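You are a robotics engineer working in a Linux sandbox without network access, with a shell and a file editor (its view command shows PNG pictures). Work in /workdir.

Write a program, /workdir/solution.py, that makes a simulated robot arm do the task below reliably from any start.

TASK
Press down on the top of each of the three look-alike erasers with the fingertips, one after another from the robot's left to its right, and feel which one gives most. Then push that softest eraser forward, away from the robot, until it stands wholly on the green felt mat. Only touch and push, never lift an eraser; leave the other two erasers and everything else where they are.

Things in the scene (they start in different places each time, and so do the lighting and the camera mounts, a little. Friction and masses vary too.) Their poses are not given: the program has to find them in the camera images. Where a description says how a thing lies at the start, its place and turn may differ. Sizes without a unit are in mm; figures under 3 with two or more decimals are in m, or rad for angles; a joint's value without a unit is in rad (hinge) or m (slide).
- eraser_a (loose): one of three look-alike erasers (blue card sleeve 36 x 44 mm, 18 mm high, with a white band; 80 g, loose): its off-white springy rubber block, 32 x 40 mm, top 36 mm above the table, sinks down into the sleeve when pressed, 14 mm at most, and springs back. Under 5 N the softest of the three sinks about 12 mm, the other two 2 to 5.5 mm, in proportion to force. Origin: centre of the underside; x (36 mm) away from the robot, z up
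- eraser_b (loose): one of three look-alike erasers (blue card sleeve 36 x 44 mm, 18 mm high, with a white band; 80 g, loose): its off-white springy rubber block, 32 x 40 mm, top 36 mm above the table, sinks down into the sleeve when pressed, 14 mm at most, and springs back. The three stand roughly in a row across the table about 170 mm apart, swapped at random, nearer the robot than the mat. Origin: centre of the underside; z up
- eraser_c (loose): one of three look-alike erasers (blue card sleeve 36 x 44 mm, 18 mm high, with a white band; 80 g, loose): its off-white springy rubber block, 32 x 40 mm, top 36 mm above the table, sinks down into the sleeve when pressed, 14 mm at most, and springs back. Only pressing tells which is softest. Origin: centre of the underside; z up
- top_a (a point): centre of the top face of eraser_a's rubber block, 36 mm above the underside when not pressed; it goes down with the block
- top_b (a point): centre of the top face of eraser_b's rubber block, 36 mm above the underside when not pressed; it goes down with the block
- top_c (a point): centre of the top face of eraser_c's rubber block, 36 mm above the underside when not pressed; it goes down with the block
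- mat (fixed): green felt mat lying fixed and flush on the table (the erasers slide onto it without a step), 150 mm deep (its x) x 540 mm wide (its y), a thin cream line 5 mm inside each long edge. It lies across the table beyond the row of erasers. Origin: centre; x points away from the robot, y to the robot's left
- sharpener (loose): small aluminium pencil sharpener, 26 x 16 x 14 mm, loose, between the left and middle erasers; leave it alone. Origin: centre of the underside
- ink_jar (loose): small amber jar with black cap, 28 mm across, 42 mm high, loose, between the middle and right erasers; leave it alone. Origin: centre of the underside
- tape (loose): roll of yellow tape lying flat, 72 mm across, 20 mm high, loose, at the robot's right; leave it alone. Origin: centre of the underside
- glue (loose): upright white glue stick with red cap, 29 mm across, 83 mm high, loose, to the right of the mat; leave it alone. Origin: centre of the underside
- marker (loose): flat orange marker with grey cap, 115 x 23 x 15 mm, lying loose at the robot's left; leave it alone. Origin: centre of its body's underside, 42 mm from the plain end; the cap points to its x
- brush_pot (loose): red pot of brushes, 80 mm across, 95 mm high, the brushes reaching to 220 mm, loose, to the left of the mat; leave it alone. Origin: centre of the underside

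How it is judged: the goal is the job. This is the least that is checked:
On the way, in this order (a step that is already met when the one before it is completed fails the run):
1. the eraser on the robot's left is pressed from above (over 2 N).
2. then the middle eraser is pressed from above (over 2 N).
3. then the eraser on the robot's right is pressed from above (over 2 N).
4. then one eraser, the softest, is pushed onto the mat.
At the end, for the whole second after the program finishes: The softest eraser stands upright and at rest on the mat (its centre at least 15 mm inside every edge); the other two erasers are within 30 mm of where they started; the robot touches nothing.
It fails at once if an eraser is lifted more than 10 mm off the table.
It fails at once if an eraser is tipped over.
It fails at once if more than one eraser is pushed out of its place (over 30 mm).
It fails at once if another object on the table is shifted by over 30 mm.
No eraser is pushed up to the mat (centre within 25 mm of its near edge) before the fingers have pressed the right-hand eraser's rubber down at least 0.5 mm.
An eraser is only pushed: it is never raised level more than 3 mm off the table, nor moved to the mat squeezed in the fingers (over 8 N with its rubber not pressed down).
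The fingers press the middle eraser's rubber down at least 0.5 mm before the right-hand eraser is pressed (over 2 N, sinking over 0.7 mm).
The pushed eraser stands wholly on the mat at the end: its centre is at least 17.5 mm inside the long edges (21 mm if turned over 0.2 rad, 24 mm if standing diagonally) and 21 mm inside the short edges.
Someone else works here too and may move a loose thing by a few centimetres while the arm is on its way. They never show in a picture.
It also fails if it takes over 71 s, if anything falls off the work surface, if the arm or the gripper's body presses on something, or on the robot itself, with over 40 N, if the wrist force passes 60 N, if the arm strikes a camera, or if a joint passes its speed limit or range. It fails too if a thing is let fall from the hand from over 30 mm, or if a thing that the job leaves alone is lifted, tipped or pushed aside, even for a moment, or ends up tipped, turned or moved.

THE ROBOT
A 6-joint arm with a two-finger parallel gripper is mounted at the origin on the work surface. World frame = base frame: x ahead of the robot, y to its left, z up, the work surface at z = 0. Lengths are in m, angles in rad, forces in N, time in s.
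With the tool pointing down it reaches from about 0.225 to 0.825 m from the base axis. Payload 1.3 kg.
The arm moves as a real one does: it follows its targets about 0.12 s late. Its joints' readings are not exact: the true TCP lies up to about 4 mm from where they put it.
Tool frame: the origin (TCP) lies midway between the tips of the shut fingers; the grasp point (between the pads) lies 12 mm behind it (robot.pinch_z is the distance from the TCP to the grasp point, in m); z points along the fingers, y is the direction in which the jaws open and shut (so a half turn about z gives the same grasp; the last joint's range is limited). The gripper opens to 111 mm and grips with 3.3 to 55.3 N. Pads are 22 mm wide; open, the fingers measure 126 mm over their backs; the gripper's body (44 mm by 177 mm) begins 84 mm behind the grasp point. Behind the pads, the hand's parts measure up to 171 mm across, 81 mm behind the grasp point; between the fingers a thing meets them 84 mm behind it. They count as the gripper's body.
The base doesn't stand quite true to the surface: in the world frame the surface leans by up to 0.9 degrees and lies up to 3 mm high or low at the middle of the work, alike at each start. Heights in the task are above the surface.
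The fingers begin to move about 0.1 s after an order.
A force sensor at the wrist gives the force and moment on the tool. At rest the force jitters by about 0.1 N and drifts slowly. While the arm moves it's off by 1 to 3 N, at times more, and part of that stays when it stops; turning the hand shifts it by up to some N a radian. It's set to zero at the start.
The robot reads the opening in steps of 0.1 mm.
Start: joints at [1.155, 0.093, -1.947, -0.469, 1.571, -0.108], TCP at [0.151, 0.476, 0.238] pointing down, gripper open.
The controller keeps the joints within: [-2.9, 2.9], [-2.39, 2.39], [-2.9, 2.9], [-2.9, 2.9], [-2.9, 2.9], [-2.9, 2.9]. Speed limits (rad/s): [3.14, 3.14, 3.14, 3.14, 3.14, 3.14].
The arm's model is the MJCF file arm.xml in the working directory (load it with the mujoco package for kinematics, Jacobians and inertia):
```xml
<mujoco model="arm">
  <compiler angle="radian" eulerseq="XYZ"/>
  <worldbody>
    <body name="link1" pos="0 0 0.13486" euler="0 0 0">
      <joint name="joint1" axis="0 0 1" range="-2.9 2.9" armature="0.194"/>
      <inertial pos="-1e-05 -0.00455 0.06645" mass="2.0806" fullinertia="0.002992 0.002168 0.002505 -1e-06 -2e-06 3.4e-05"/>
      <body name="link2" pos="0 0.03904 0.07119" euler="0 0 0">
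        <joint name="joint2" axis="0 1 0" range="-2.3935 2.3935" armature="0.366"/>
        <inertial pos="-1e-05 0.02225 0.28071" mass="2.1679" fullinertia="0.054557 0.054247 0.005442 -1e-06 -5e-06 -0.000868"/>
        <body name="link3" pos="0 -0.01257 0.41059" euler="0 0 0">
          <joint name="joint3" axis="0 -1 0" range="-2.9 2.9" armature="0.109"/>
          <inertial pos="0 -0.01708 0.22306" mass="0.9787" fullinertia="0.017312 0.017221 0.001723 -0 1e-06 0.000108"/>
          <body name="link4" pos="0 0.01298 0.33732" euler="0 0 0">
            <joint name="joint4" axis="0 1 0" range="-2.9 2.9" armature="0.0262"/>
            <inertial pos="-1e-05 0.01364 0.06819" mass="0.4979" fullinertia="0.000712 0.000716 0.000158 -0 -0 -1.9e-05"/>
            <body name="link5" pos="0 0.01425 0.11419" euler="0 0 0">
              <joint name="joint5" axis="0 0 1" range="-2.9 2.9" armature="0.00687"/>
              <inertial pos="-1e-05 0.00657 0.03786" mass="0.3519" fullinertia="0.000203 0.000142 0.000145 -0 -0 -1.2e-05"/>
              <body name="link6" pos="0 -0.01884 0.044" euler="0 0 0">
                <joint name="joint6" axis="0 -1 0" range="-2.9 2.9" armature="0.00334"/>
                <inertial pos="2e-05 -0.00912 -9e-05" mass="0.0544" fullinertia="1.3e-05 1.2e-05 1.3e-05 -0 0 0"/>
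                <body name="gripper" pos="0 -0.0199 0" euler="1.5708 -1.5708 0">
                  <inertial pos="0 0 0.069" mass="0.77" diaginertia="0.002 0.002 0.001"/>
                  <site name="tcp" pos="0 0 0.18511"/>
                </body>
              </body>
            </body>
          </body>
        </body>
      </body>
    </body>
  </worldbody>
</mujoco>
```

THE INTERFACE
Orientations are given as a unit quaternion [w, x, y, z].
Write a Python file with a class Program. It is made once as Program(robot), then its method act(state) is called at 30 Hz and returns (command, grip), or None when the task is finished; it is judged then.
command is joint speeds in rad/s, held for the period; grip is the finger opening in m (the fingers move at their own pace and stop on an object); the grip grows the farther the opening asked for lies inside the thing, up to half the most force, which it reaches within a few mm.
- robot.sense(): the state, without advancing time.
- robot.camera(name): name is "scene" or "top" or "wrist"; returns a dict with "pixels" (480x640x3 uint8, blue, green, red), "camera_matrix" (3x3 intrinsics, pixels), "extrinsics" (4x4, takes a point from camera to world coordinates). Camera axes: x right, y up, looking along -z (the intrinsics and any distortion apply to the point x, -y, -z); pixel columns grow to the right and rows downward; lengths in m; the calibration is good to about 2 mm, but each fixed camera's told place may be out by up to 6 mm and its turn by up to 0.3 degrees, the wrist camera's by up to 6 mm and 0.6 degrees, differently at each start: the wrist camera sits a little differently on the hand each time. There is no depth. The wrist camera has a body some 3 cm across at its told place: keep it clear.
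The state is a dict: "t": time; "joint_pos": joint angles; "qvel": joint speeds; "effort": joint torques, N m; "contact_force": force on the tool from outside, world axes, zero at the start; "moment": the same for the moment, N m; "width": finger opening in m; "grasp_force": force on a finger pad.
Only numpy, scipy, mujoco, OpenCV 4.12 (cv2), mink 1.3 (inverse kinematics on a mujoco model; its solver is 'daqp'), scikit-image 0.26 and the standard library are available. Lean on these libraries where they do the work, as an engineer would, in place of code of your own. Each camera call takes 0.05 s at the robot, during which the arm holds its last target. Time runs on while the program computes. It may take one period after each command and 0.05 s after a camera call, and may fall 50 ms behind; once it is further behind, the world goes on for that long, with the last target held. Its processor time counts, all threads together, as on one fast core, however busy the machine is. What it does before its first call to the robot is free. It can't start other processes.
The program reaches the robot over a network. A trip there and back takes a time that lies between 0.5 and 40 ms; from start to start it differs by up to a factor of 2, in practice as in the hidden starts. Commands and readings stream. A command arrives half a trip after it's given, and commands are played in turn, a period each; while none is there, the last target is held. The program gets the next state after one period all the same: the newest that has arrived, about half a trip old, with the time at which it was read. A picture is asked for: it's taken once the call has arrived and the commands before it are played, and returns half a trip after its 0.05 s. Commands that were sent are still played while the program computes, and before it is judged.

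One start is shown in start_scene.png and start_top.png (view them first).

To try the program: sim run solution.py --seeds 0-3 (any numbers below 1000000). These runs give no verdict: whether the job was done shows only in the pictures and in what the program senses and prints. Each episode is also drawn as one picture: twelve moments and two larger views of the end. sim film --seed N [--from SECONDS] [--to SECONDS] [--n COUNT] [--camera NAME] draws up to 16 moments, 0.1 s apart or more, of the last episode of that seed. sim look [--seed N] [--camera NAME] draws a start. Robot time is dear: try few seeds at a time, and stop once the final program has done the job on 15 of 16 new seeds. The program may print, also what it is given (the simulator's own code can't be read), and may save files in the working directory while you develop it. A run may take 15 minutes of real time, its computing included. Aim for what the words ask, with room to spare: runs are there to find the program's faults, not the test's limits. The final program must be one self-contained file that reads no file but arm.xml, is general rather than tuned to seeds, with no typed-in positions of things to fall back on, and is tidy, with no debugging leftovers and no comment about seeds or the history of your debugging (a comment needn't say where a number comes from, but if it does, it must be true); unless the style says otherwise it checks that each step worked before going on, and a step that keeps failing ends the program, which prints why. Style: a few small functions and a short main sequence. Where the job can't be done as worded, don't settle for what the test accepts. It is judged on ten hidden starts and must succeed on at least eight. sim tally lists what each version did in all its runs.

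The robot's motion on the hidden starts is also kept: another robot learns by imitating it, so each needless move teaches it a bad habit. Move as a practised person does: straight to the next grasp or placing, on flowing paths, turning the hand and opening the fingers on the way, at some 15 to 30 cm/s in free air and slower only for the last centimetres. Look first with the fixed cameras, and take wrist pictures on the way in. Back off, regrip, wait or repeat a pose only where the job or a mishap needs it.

View /workdir/start_scene.png

View /workdir/start_top.png

```bash
cd /workdir; ls -la; sim --help; cat arm.xml | head -5; nproc
```

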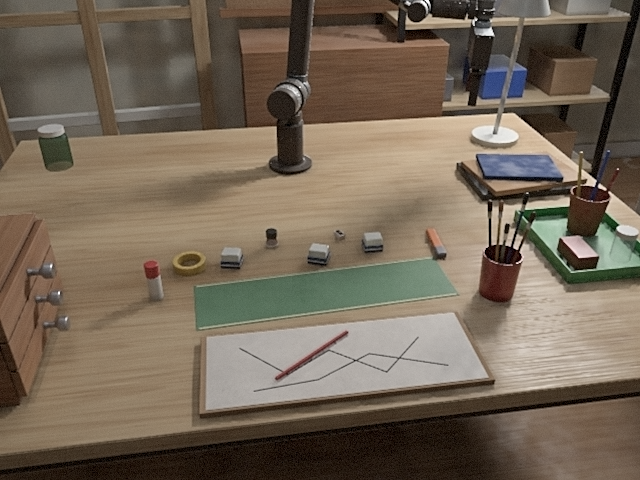

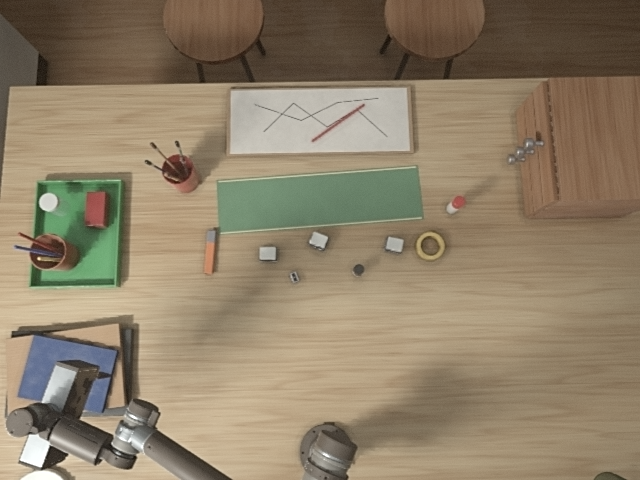

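```text
total 860
drwxr-xr-x  3 agent agent   4096 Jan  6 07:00 .
drwxr-xr-x 23 root  root    4096 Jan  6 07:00 ..
-rw-r--r--  1 agent agent   2086 Jan  1  1970 arm.xml
drwxr-xr-x  2 agent agent   4096 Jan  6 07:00 pics
-rw-r--r--  1 agent agent 468235 Jan  1  1970 start_scene.png
-rw-r--r--  1 agent agent 392398 Jan  1  1970 start_top.png
usage: sim [-h] {run,look,film,tally} ...

positional arguments:
  {run,look,film,tally}

options:
  -h, --help            show this help message and exit
<mujoco model="arm">
  <compiler angle="radian" eulerseq="XYZ"/>
  <worldbody>
    <body name="link1" pos="0 0 0.13486" euler="0 0 0">
      <joint name="joint1" axis="0 0 1" range="-2.9 2.9" armature="0.194"/>
4
```

```bash
cd /workdir; for c in run look film tally; do sim $c --help; done; ls pics; sim look --seed 1 --camera wrist; sim look --seed 1 --camera top; ls pics
```

```text
usage: sim run [-h] [--seeds SEEDS] [--film] program

positional arguments:
  program

options:
  -h, --help     show this help message and exit
  --seeds SEEDS
  --film
usage: sim look [-h] [--seed SEED] [--camera CAMERA]

options:
  -h, --help       show this help message and exit
  --seed SEED
  --camera CAMERA
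usage: sim film [-h] [--seed SEED] [--from START] [--to STOP] [--n N]
                [--camera CAMERA]

options:
  -h, --help       show this help message and exit
  --seed SEED
  --from START
  --to STOP
  --n N
  --camera CAMERA
usage: sim tally [-h] [program]

positional arguments:
  program

options:
  -h, --help  show this help message and exit
picture: /workdir/pics/look_1.png
picture: /workdir/pics/look_2.png
look_1.png
look_2.png
```

View /workdir/pics/look_1.png

View /workdir/pics/look_2.png

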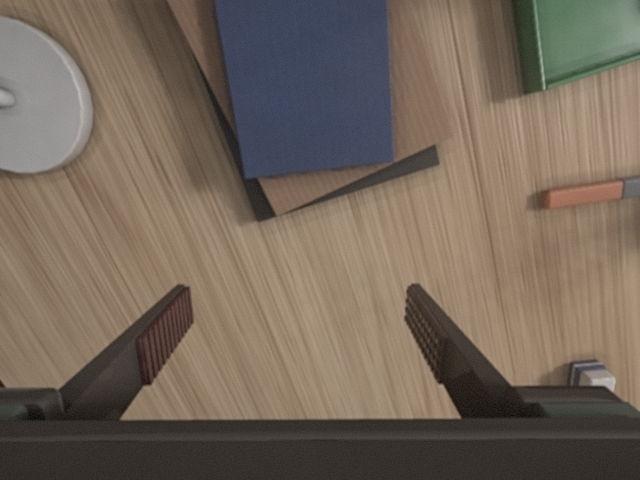

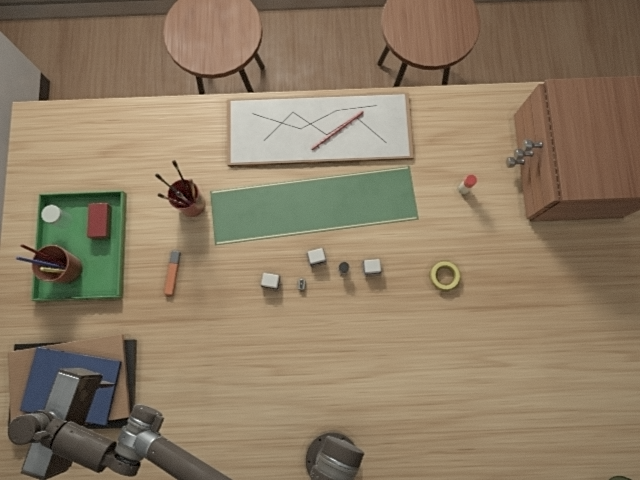

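```bash
cd /workdir; mkdir -p data; cat > cap.py <<'E'
import numpy as np, pickle, time, os
class Program:
    def __init__(s, robot):
        s.r=robot
    def act(s, st):
        d={n:s.r.camera(n) for n in ("top","scene","wrist")}
        d['state']=st
        n=len([f for f in os.listdir('/workdir/data') if f.startswith('cap')])
        pickle.dump(d,open('/workdir/data/cap_%d.pkl'%time.time_ns(),'wb'))
        if n==0:
            print(st, s.r.pinch_z, dir(s.r))
        np.set_printoptions(precision=4,suppress=True)
        for k in ("top","scene","wrist"): print(k,d[k].keys(),d[k]['camera_matrix'].ravel(),d[k]['extrinsics'][:3].ravel())
        return None
E
time sim run cap.py --seeds 0-7; ls data pics
```

```text
seed 0: ran (1.45 s)
  peaks (forces smoothed over 0.04 s; joint_speed as a share of its limit): {'wrist_N': 0.05, 'joint_speed': 0.0}
  printed:
    top dict_keys(['pixels', 'camera_matrix', 'extrinsics']) [536.2133   0.     322.2012   0.     536.2133 239.3908   0.       0.
       1.    ] [-0.0073  0.9788 -0.2048  0.259  -0.9999 -0.0088 -0.0064 -0.0124 -0.0081
      0.2048  0.9788  1.349 ]
    scene dict_keys(['pixels', 'camera_matrix', 'extrinsics']) [603.9469   0.     321.0308   0.     603.9469 237.1247   0.       0.
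       1.    ] [ 0.1469 -0.5529  0.8202  1.6147  0.989   0.0687 -0.1309 -0.1621  0.016
      0.8304  0.5569  0.7949]
    wrist dict_keys(['pixels', 'camera_matrix', 'extrinsics']) [341.4101   0.     314.4961   0.     341.4101 240.9749   0.       0.
       1.    ] [ 0.9516  0.294   0.0892  0.1816 -0.3073  0.9118  0.2725  0.5454 -0.0012
     -0.2867  0.958   0.3995]
seed 1: ran (1.46 s)
  peaks (forces smoothed over 0.04 s; joint_speed as a share of its limit): {'wrist_N': 0.05, 'joint_speed': 0.0}
  printed:
    {'t': 0.0, 'joint_pos': array([ 1.15145925,  0.09282731, -1.95408197, -0.45969255,  1.56975592,
           -0.10760167]), 'qvel': array([ 0.00012492, -0.00040605, -0.00080111,  0.00032816,  0.0019315 ,
            0.00099699]), 'effort': array([ 6.34434027e-02, -1.66187178e+01,  7.94538026e+00, -1.57762276e+00,
            6.75331694e-03,  8.54861335e-03]), 'contact_force': array([0., 0., 0.]), 'moment': array([0.00472653, 0.00315084, 0.00178101]), 'grasp_force': 0.0, 'width': 0.111144} 0.0115 ['MotionError', '__class__', '__delattr__', '__dict__', '__dir__', '__doc__', '__eq__', '__format__', '__ge__', '__getattribute__', '__getstate__', '__gt__', '__hash__', '__init__', '__init_subclass__', '__le__', '__lt__', '__module__', '__ne__', '__new__', '__reduce__', '__reduce_ex__', '__repr__', '__setattr__', '__sizeof__', '__str__', '__subclasshook__', '__weakref__', 'camera', 'pinch_z', 'sense']
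    top dict_keys(['pixels', 'camera_matrix', 'extrinsics']) [536.2133   0.     322.2012   0.     536.2133 239.3908   0.       0.
       1.    ] [-0.0382  0.9766 -0.2116  0.2414 -0.9991 -0.0414 -0.0103 -0.002  -0.0188
      0.211   0.9773  1.37  ]
    scene dict_keys(['pixels', 'camera_matrix', 'extrinsics']) [603.9469   0.     321.0308   0.     603.9469 237.1247   0.       0.
       1.    ] [ 0.1704 -0.534   0.8281  1.6178  0.9852  0.0763 -0.1536 -0.1832  0.0188
      0.8421  0.5391  0.7563]
    wrist dict_keys(['pixels', 'camera_matrix', 'extrinsics']) [341.4101   0.     314.4961   0.     341.4101 240.9749   0.       0.
       1.    ] [ 0.9516  0.294   0.0892  0.1816 -0.3073  0.9118  0.2725  0.5454 -0.0012
     -0.2867  0.958   0.3995]
seed 2: ran (1.46 s)
  peaks (forces smoothed over 0.04 s; joint_speed as a share of its limit): {'wrist_N': 0.05, 'joint_speed': 0.0}
  printed:
    top dict_keys(['pixels', 'camera_matrix', 'extrinsics']) [536.2133   0.     322.2012   0.     536.2133 239.3908   0.       0.
       1.    ] [-0.094   0.9735 -0.2083  0.2528 -0.9955 -0.0935  0.0122  0.0149 -0.0076
      0.2085  0.978   1.3755]
    scene dict_keys(['pixels', 'camera_matrix', 'extrinsics']) [603.9469   0.     321.0308   0.     603.9469 237.1247   0.       0.
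       1.    ] [ 0.1444 -0.5465  0.8249  1.6341  0.9895  0.0874 -0.1153 -0.1558 -0.0091
      0.8329  0.5534  0.7808]
    wrist dict_keys(['pixels', 'camera_matrix', 'extrinsics']) [341.4101   0.     314.4961   0.     341.4101 240.9749   0.       0.
       1.    ] [ 0.9516  0.294   0.0892  0.1816 -0.3073  0.9118  0.2725  0.5454 -0.0012
     -0.2867  0.958   0.3995]
seed 3: ran (1.46 s)
  peaks (forces smoothed over 0.04 s; joint_speed as a share of its limit): {'wrist_N': 0.05, 'joint_speed': 0.0}
  printed:
    top dict_keys(['pixels', 'camera_matrix', 'extrinsics']) [536.2133   0.     322.2012   0.     536.2133 239.3908   0.       0.
       1.    ] [ 0.0231  0.983  -0.1821  0.2658 -0.9996  0.0203 -0.0174 -0.0019 -0.0134
      0.1824  0.9831  1.3764]
    scene dict_keys(['pixels', 'camera_matrix', 'extrinsics']) [603.9469   0.     321.0308   0.     603.9469 237.1247   0.       0.
       1.    ] [ 0.1484 -0.5493  0.8224  1.6333  0.9889  0.0793 -0.1255 -0.1713  0.0038
      0.8319  0.5549  0.782 ]
    wrist dict_keys(['pixels', 'camera_matrix', 'extrinsics']) [341.4101   0.     314.4961   0.     341.4101 240.9749   0.       0.
       1.    ] [ 0.9516  0.294   0.0892  0.1816 -0.3073  0.9118  0.2725  0.5454 -0.0012
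     -0.2867  0.958   0.3995]
seed 4: ran (1.45 s)
  peaks (forces smoothed over 0.04 s; joint_speed as a share of its limit): {'wrist_N': 0.05, 'joint_speed': 0.0}
  printed:
    top dict_keys(['pixels', 'camera_matrix', 'extrinsics']) [536.2133   0.     322.2012   0.     536.2133 239.3908   0.       0.
       1.    ] [ 0.0809  0.9738 -0.2123  0.2424 -0.9967  0.078  -0.0221 -0.0151 -0.005
      0.2134  0.9769  1.3733]
    scene dict_keys(['pixels', 'camera_matrix', 'extrinsics']) [603.9469   0.     321.0308   0.     603.9469 237.1247   0.       0.
       1.    ] [ 0.1504 -0.5315  0.8336  1.6309  0.9886  0.0795 -0.1277 -0.1462  0.0016
      0.8433  0.5374  0.7818]
    wrist dict_keys(['pixels', 'camera_matrix', 'extrinsics']) [341.4101   0.     314.4961   0.     341.4101 240.9749   0.       0.
       1.    ] [ 0.9516  0.294   0.0892  0.1816 -0.3073  0.9118  0.2725  0.5454 -0.0012
     -0.2867  0.958   0.3995]
seed 5: ran (1.45 s)
  peaks (forces smoothed over 0.04 s; joint_speed as a share of its limit): {'wrist_N': 0.05, 'joint_speed': 0.0}
  printed:
    top dict_keys(['pixels', 'camera_matrix', 'extrinsics']) [536.2133   0.     322.2012   0.     536.2133 239.3908   0.       0.
       1.    ] [-0.0161  0.9794 -0.2015  0.2514 -0.9999 -0.0148  0.0076  0.0099  0.0044
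      0.2016  0.9795  1.3612]
    scene dict_keys(['pixels', 'camera_matrix', 'extrinsics']) [603.9469   0.     321.0308   0.     603.9469 237.1247   0.       0.
       1.    ] [ 0.1422 -0.5463  0.8254  1.6211  0.9894  0.055  -0.134  -0.1742  0.0278
      0.8358  0.5484  0.7807]
    wrist dict_keys(['pixels', 'camera_matrix', 'extrinsics']) [341.4101   0.     314.4961   0.     341.4101 240.9749   0.       0.
       1.    ] [ 0.9516  0.294   0.0892  0.1816 -0.3073  0.9118  0.2725  0.5454 -0.0012
     -0.2867  0.958   0.3995]
seed 6: ran (1.45 s)
  peaks (forces smoothed over 0.04 s; joint_speed as a share of its limit): {'wrist_N': 0.05, 'joint_speed': 0.0}
  printed:
    top dict_keys(['pixels', 'camera_matrix', 'extrinsics']) [536.2133   0.     322.2012   0.     536.2133 239.3908   0.       0.
       1.    ] [ 0.0126  0.9814 -0.1914  0.2785 -0.9999  0.0114 -0.0074 -0.0161 -0.0051
      0.1915  0.9815  1.3636]
    scene dict_keys(['pixels', 'camera_matrix', 'extrinsics']) [603.9469   0.     321.0308   0.     603.9469 237.1247   0.       0.
       1.    ] [ 0.159  -0.5484  0.821   1.6164  0.9872  0.0774 -0.1396 -0.1679  0.013
      0.8327  0.5536  0.7874]
    wrist dict_keys(['pixels', 'camera_matrix', 'extrinsics']) [341.4101   0.     314.4961   0.     341.4101 240.9749   0.       0.
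       1.    ] [ 0.9516  0.294   0.0892  0.1816 -0.3073  0.9118  0.2725  0.5454 -0.0012
     -0.2867  0.958   0.3995]
seed 7: ran (1.45 s)
  peaks (forces smoothed over 0.04 s; joint_speed as a share of its limit): {'wrist_N': 0.05, 'joint_speed': 0.0}
  printed:
    top dict_keys(['pixels', 'camera_matrix', 'extrinsics']) [536.2133   0.     322.2012   0.     536.2133 239.3908   0.       0.
       1.    ] [ 0.1013  0.9711 -0.216   0.2383 -0.9948  0.0986 -0.0236 -0.0113 -0.0017
      0.2173  0.9761  1.3539]
    scene dict_keys(['pixels', 'camera_matrix', 'extrinsics']) [603.9469   0.     321.0308   0.     603.9469 237.1247   0.       0.
       1.    ] [ 0.1699 -0.5328  0.829   1.6092  0.9854  0.1028 -0.1359 -0.179  -0.0128
      0.84    0.5424  0.7556]
    wrist dict_keys(['pixels', 'camera_matrix', 'extrinsics']) [341.4101   0.     314.4961   0.     341.4101 240.9749   0.       0.
       1.    ] [ 0.9516  0.294   0.0892  0.1816 -0.3073  0.9118  0.2725  0.5454 -0.0012
     -0.2867  0.958   0.3995]
8 run
data:
cap_1799218866627069151.pkl
cap_1799218871837791402.pkl
cap_1799218872737479850.pkl
cap_1799218874235116894.pkl
cap_1799218877393992663.pkl
cap_1799218880392889195.pkl
cap_1799218881034182287.pkl
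cap_1799218882101993142.pkl

pics:
look_1.png
look_2.png

real	0m25.553s
user	0m0.038s
sys	0m0.009s
```

```bash
cd /workdir; cat > v.py <<'E'
import numpy as np, pickle, glob, cv2, mujoco
def proj(c,P):
    E=c['extrinsics'];p=(P-E[:3,3])@E[:3,:3]*[1,-1,-1]
    u=p@c['camera_matrix'].T
    return u[...,:2]/u[...,2:]
def ortho(c,z,res=0.001):
    xs=np.arange(0.85,0.35,-res);ys=np.arange(0.48,-0.48,-res)
    X,Y=np.meshgrid(xs,ys,indexing='ij')
    u=proj(c,np.dstack([X,Y,X*0+z])).astype('f4')
    return cv2.remap(c['pixels'],u,None,cv2.INTER_CUBIC)
if __name__=='__main__':
    D=[pickle.load(open(f,'rb')) for f in sorted(glob.glob('data/cap*'))]
    im=[ortho(d['top'],0.0) for d in D]
    cv2.imwrite('o.png',np.vstack([np.hstack(im[i:i+2]) for i in range(0,8,2)]))
    im=[cv2.resize(d['scene']['pixels'][190:340,140:520],None,fx=2.5,fy=2.5,interpolation=cv2.INTER_CUBIC) for d in D]
    cv2.imwrite('s.png',np.vstack([np.hstack(im[i:i+2]) for i in range(0,8,2)]))
    m=mujoco.MjModel.from_xml_path('arm.xml');dd=mujoco.MjData(m)
    np.set_printoptions(precision=4,suppress=True)
    for d in D:
        dd.qpos[:]=d['state']['joint_pos'];mujoco.mj_kinematics(m,dd)
        T=np.eye(4);T[:3,:3]=dd.site_xmat[0].reshape(3,3);T[:3,3]=dd.site_xpos[0]
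        print(d['state']['joint_pos'],(np.linalg.inv(T)@d['wrist']['extrinsics'])[:3].ravel())
    print(T)
E
python v.py
```

View /workdir/o.png

View /workdir/s.png

```text
[ 1.1515  0.0928 -1.9541 -0.4597  1.5698 -0.1076] [-0.0006  0.9626  0.271   0.0769  1.      0.0004  0.0007  0.0057  0.0005
  0.271  -0.9626 -0.1669]
[ 1.1515  0.0928 -1.9541 -0.4597  1.5698 -0.1076] [-0.0006  0.9626  0.271   0.0769  1.      0.0004  0.0007  0.0057  0.0005
  0.271  -0.9626 -0.1669]
[ 1.1515  0.0928 -1.9541 -0.4597  1.5698 -0.1076] [-0.0006  0.9626  0.271   0.0769  1.      0.0004  0.0007  0.0057  0.0005
  0.271  -0.9626 -0.1669]
[ 1.1515  0.0928 -1.9541 -0.4597  1.5698 -0.1076] [-0.0006  0.9626  0.271   0.0769  1.      0.0004  0.0007  0.0057  0.0005
  0.271  -0.9626 -0.1669]
[ 1.1515  0.0928 -1.9541 -0.4597  1.5698 -0.1076] [-0.0006  0.9626  0.271   0.0769  1.      0.0004  0.0007  0.0057  0.0005
  0.271  -0.9626 -0.1669]
[ 1.1515  0.0928 -1.9541 -0.4597  1.5698 -0.1076] [-0.0006  0.9626  0.271   0.0769  1.      0.0004  0.0007  0.0057  0.0005
  0.271  -0.9626 -0.1669]
[ 1.1515  0.0928 -1.9541 -0.4597  1.5698 -0.1076] [-0.0006  0.9626  0.271   0.0769  1.      0.0004  0.0007  0.0057  0.0005
  0.271  -0.9626 -0.1669]
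[ 1.1515  0.0928 -1.9541 -0.4597  1.5698 -0.1076] [-0.0006  0.9626  0.271   0.0768  1.      0.0004  0.0007  0.0057  0.0005
  0.271  -0.9626 -0.1669]
[[ 0.3067  0.9518 -0.0057  0.1516]
 [ 0.9517 -0.3067 -0.0154  0.4715]
 [-0.0164 -0.0007 -0.9999  0.2339]
 [ 0.      0.      0.      1.    ]]
```

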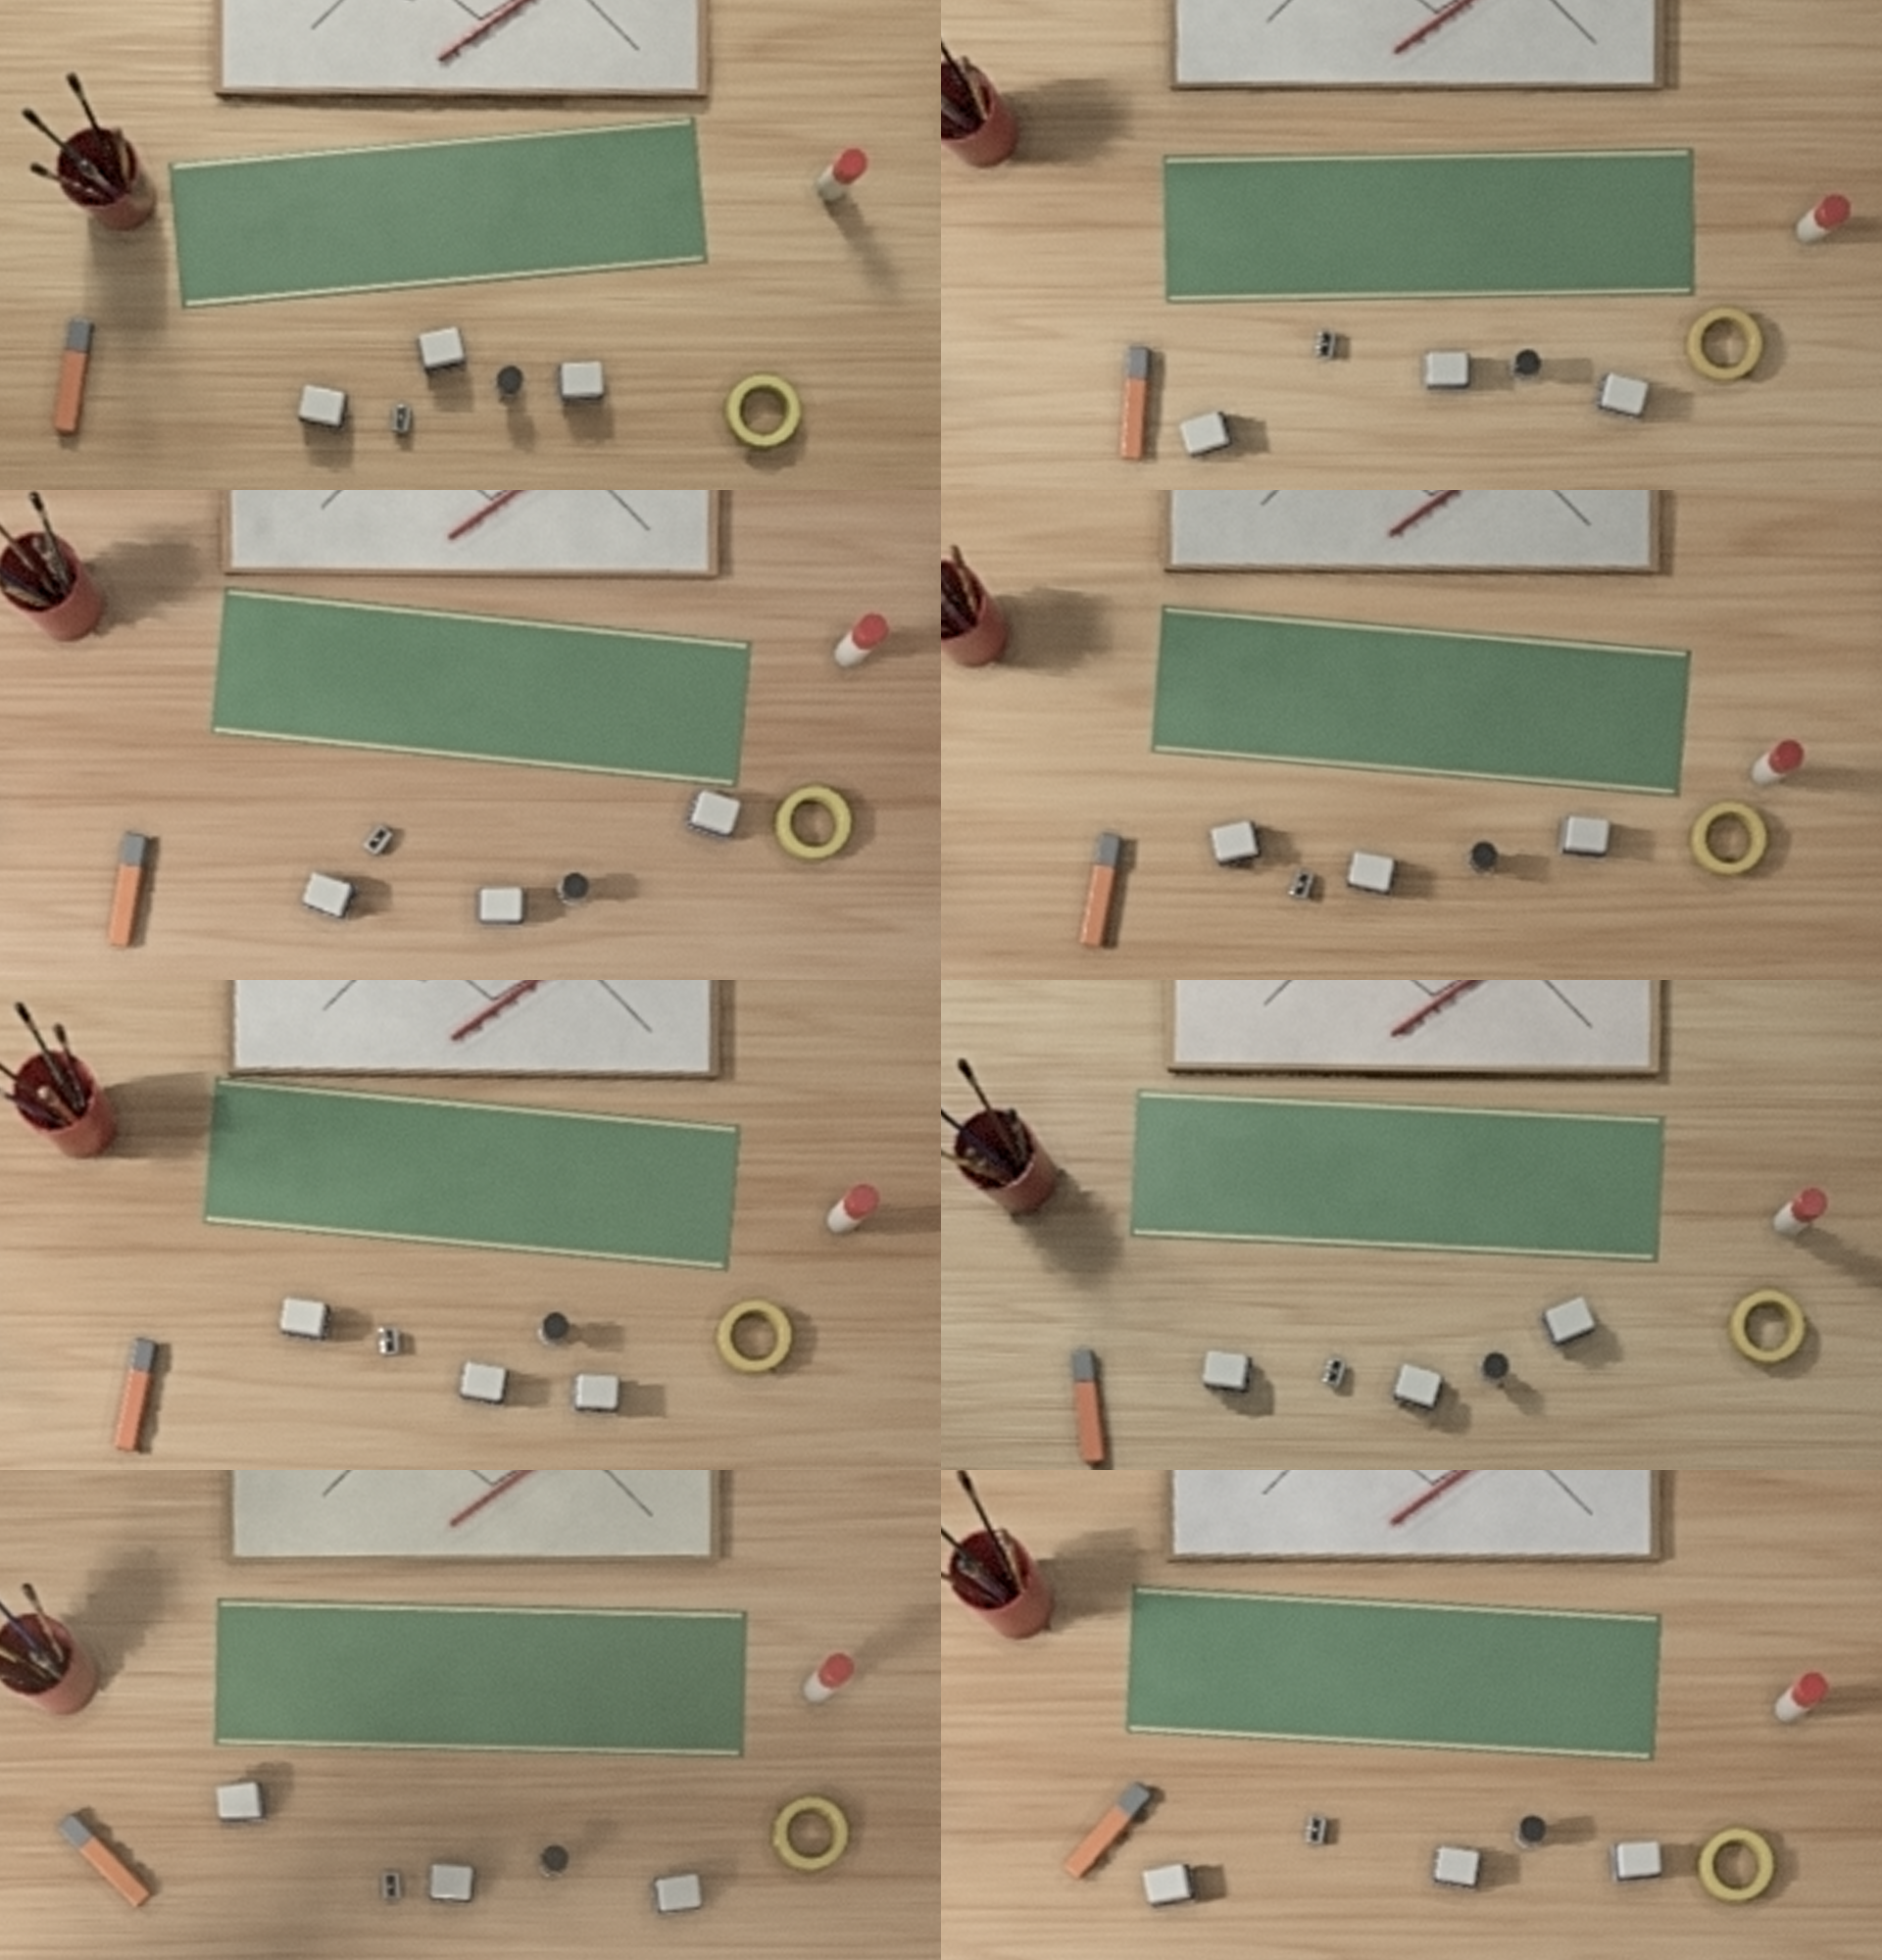

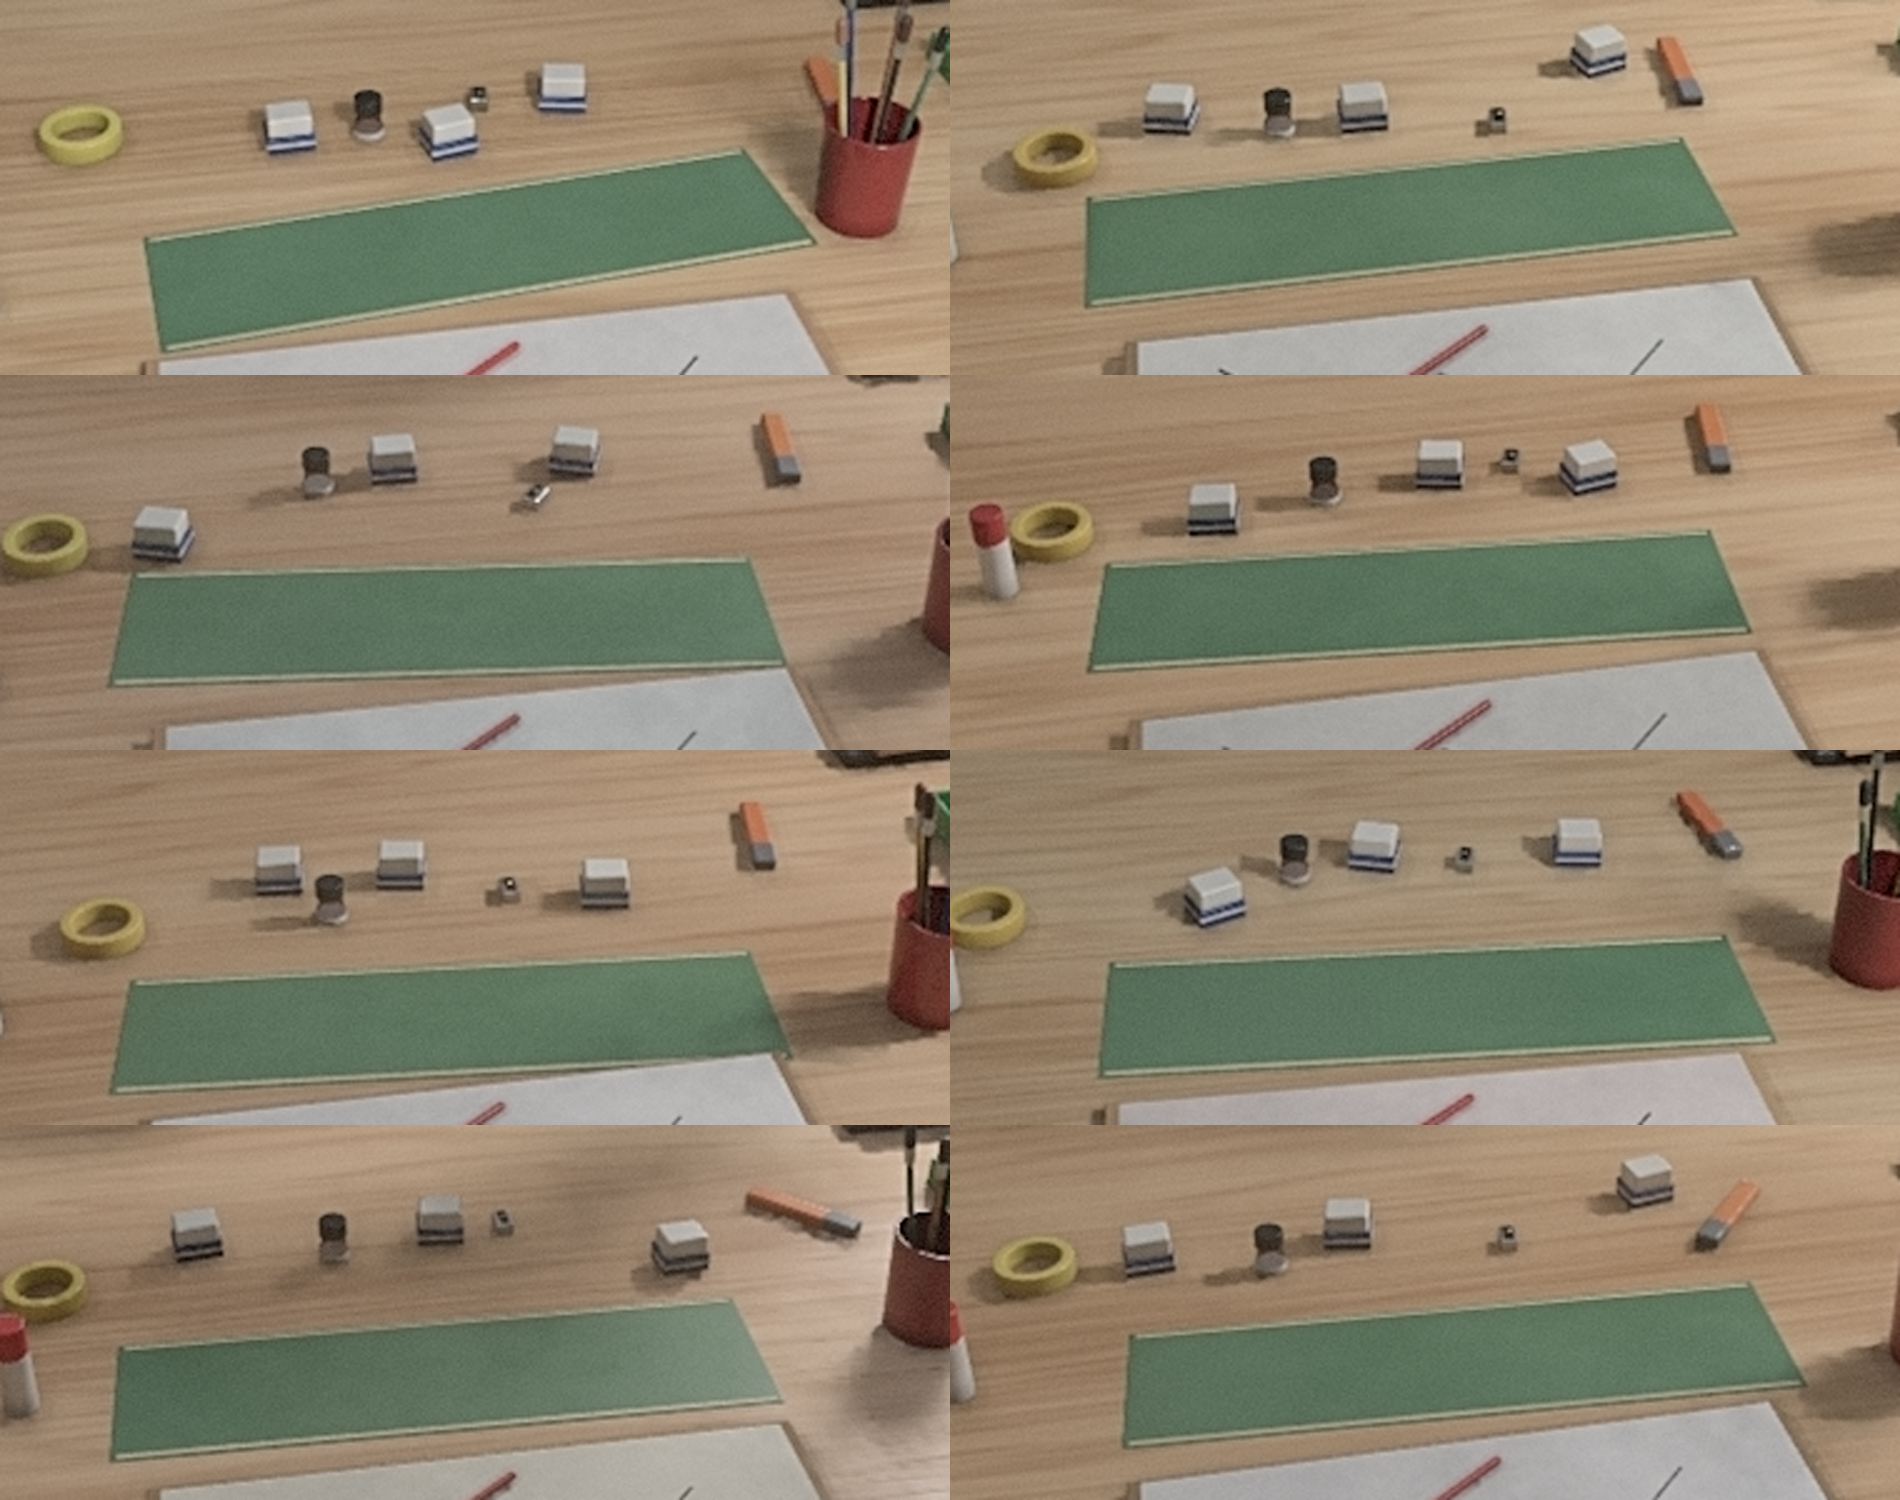

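```bash
cd /workdir; cat > v2.py <<'E'
from v import *
D=[pickle.load(open(f,'rb')) for f in sorted(glob.glob('data/cap*'))]
out=[]
for d in D:
    o=ortho(d['top'],0.036,0.002)[90:].astype('f4')
    o=cv2.GaussianBlur(o,(0,0),1)
    tab=np.median(o[60:].reshape(-1,3),axis=0)
    sat=1-o.min(2)/o.max(2)
    print(tab, np.percentile(sat[80:],[0.5,5,50,95]))
    out.append(np.hstack([o,np.dstack([sat*500]*3),np.dstack([o[...,0]]*3)]))
cv2.imwrite('o.png',np.vstack(out))
E
python v2.py; for s in 10 11 12 13 14 15 16 17 18 19 20 21 22 23 24 25; do sim look --seed $s --camera top; done >/dev/null; python - <<'E'
import cv2,numpy as np
im=[cv2.imread('/workdir/pics/look_%d.png'%i)[130:330,110:510] for i in range(3,19)]
cv2.imwrite('/workdir/s.png',np.vstack([np.hstack(im[i:i+4]) for i in range(0,16,4)]))
E
```

View /workdir/o.png

View /workdir/s.png

```text
[111.41968 141.7826  165.47806] [0.05048581 0.27231222 0.32970732 0.37579069]
[125.09131 153.71863 175.04257] [0.04415571 0.2246053  0.2828806  0.32933982]
[125.16118 152.35052 179.59146] [0.04322203 0.25005744 0.29818672 0.34988111]
[110.84674 140.11636 165.92612] [0.04477599 0.26095854 0.33460972 0.38032014]
[124.267555 153.0102   177.64594 ] [0.05006991 0.24211929 0.29456735 0.35808088]
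[120.45639 147.35266 164.76578] [0.04035094 0.20920079 0.26427478 0.31363072]
[108.439445 134.24844  157.20676 ] [0.06200645 0.26962113 0.31032011 0.36836755]
[119.67318 149.34494 176.57114] [0.03542653 0.25200715 0.31461564 0.37522623]
[ WARN:0@1.106] global loadsave.cpp:1063 imwrite_ Unsupported depth image for selected encoder is fallbacked to CV_8U.
```

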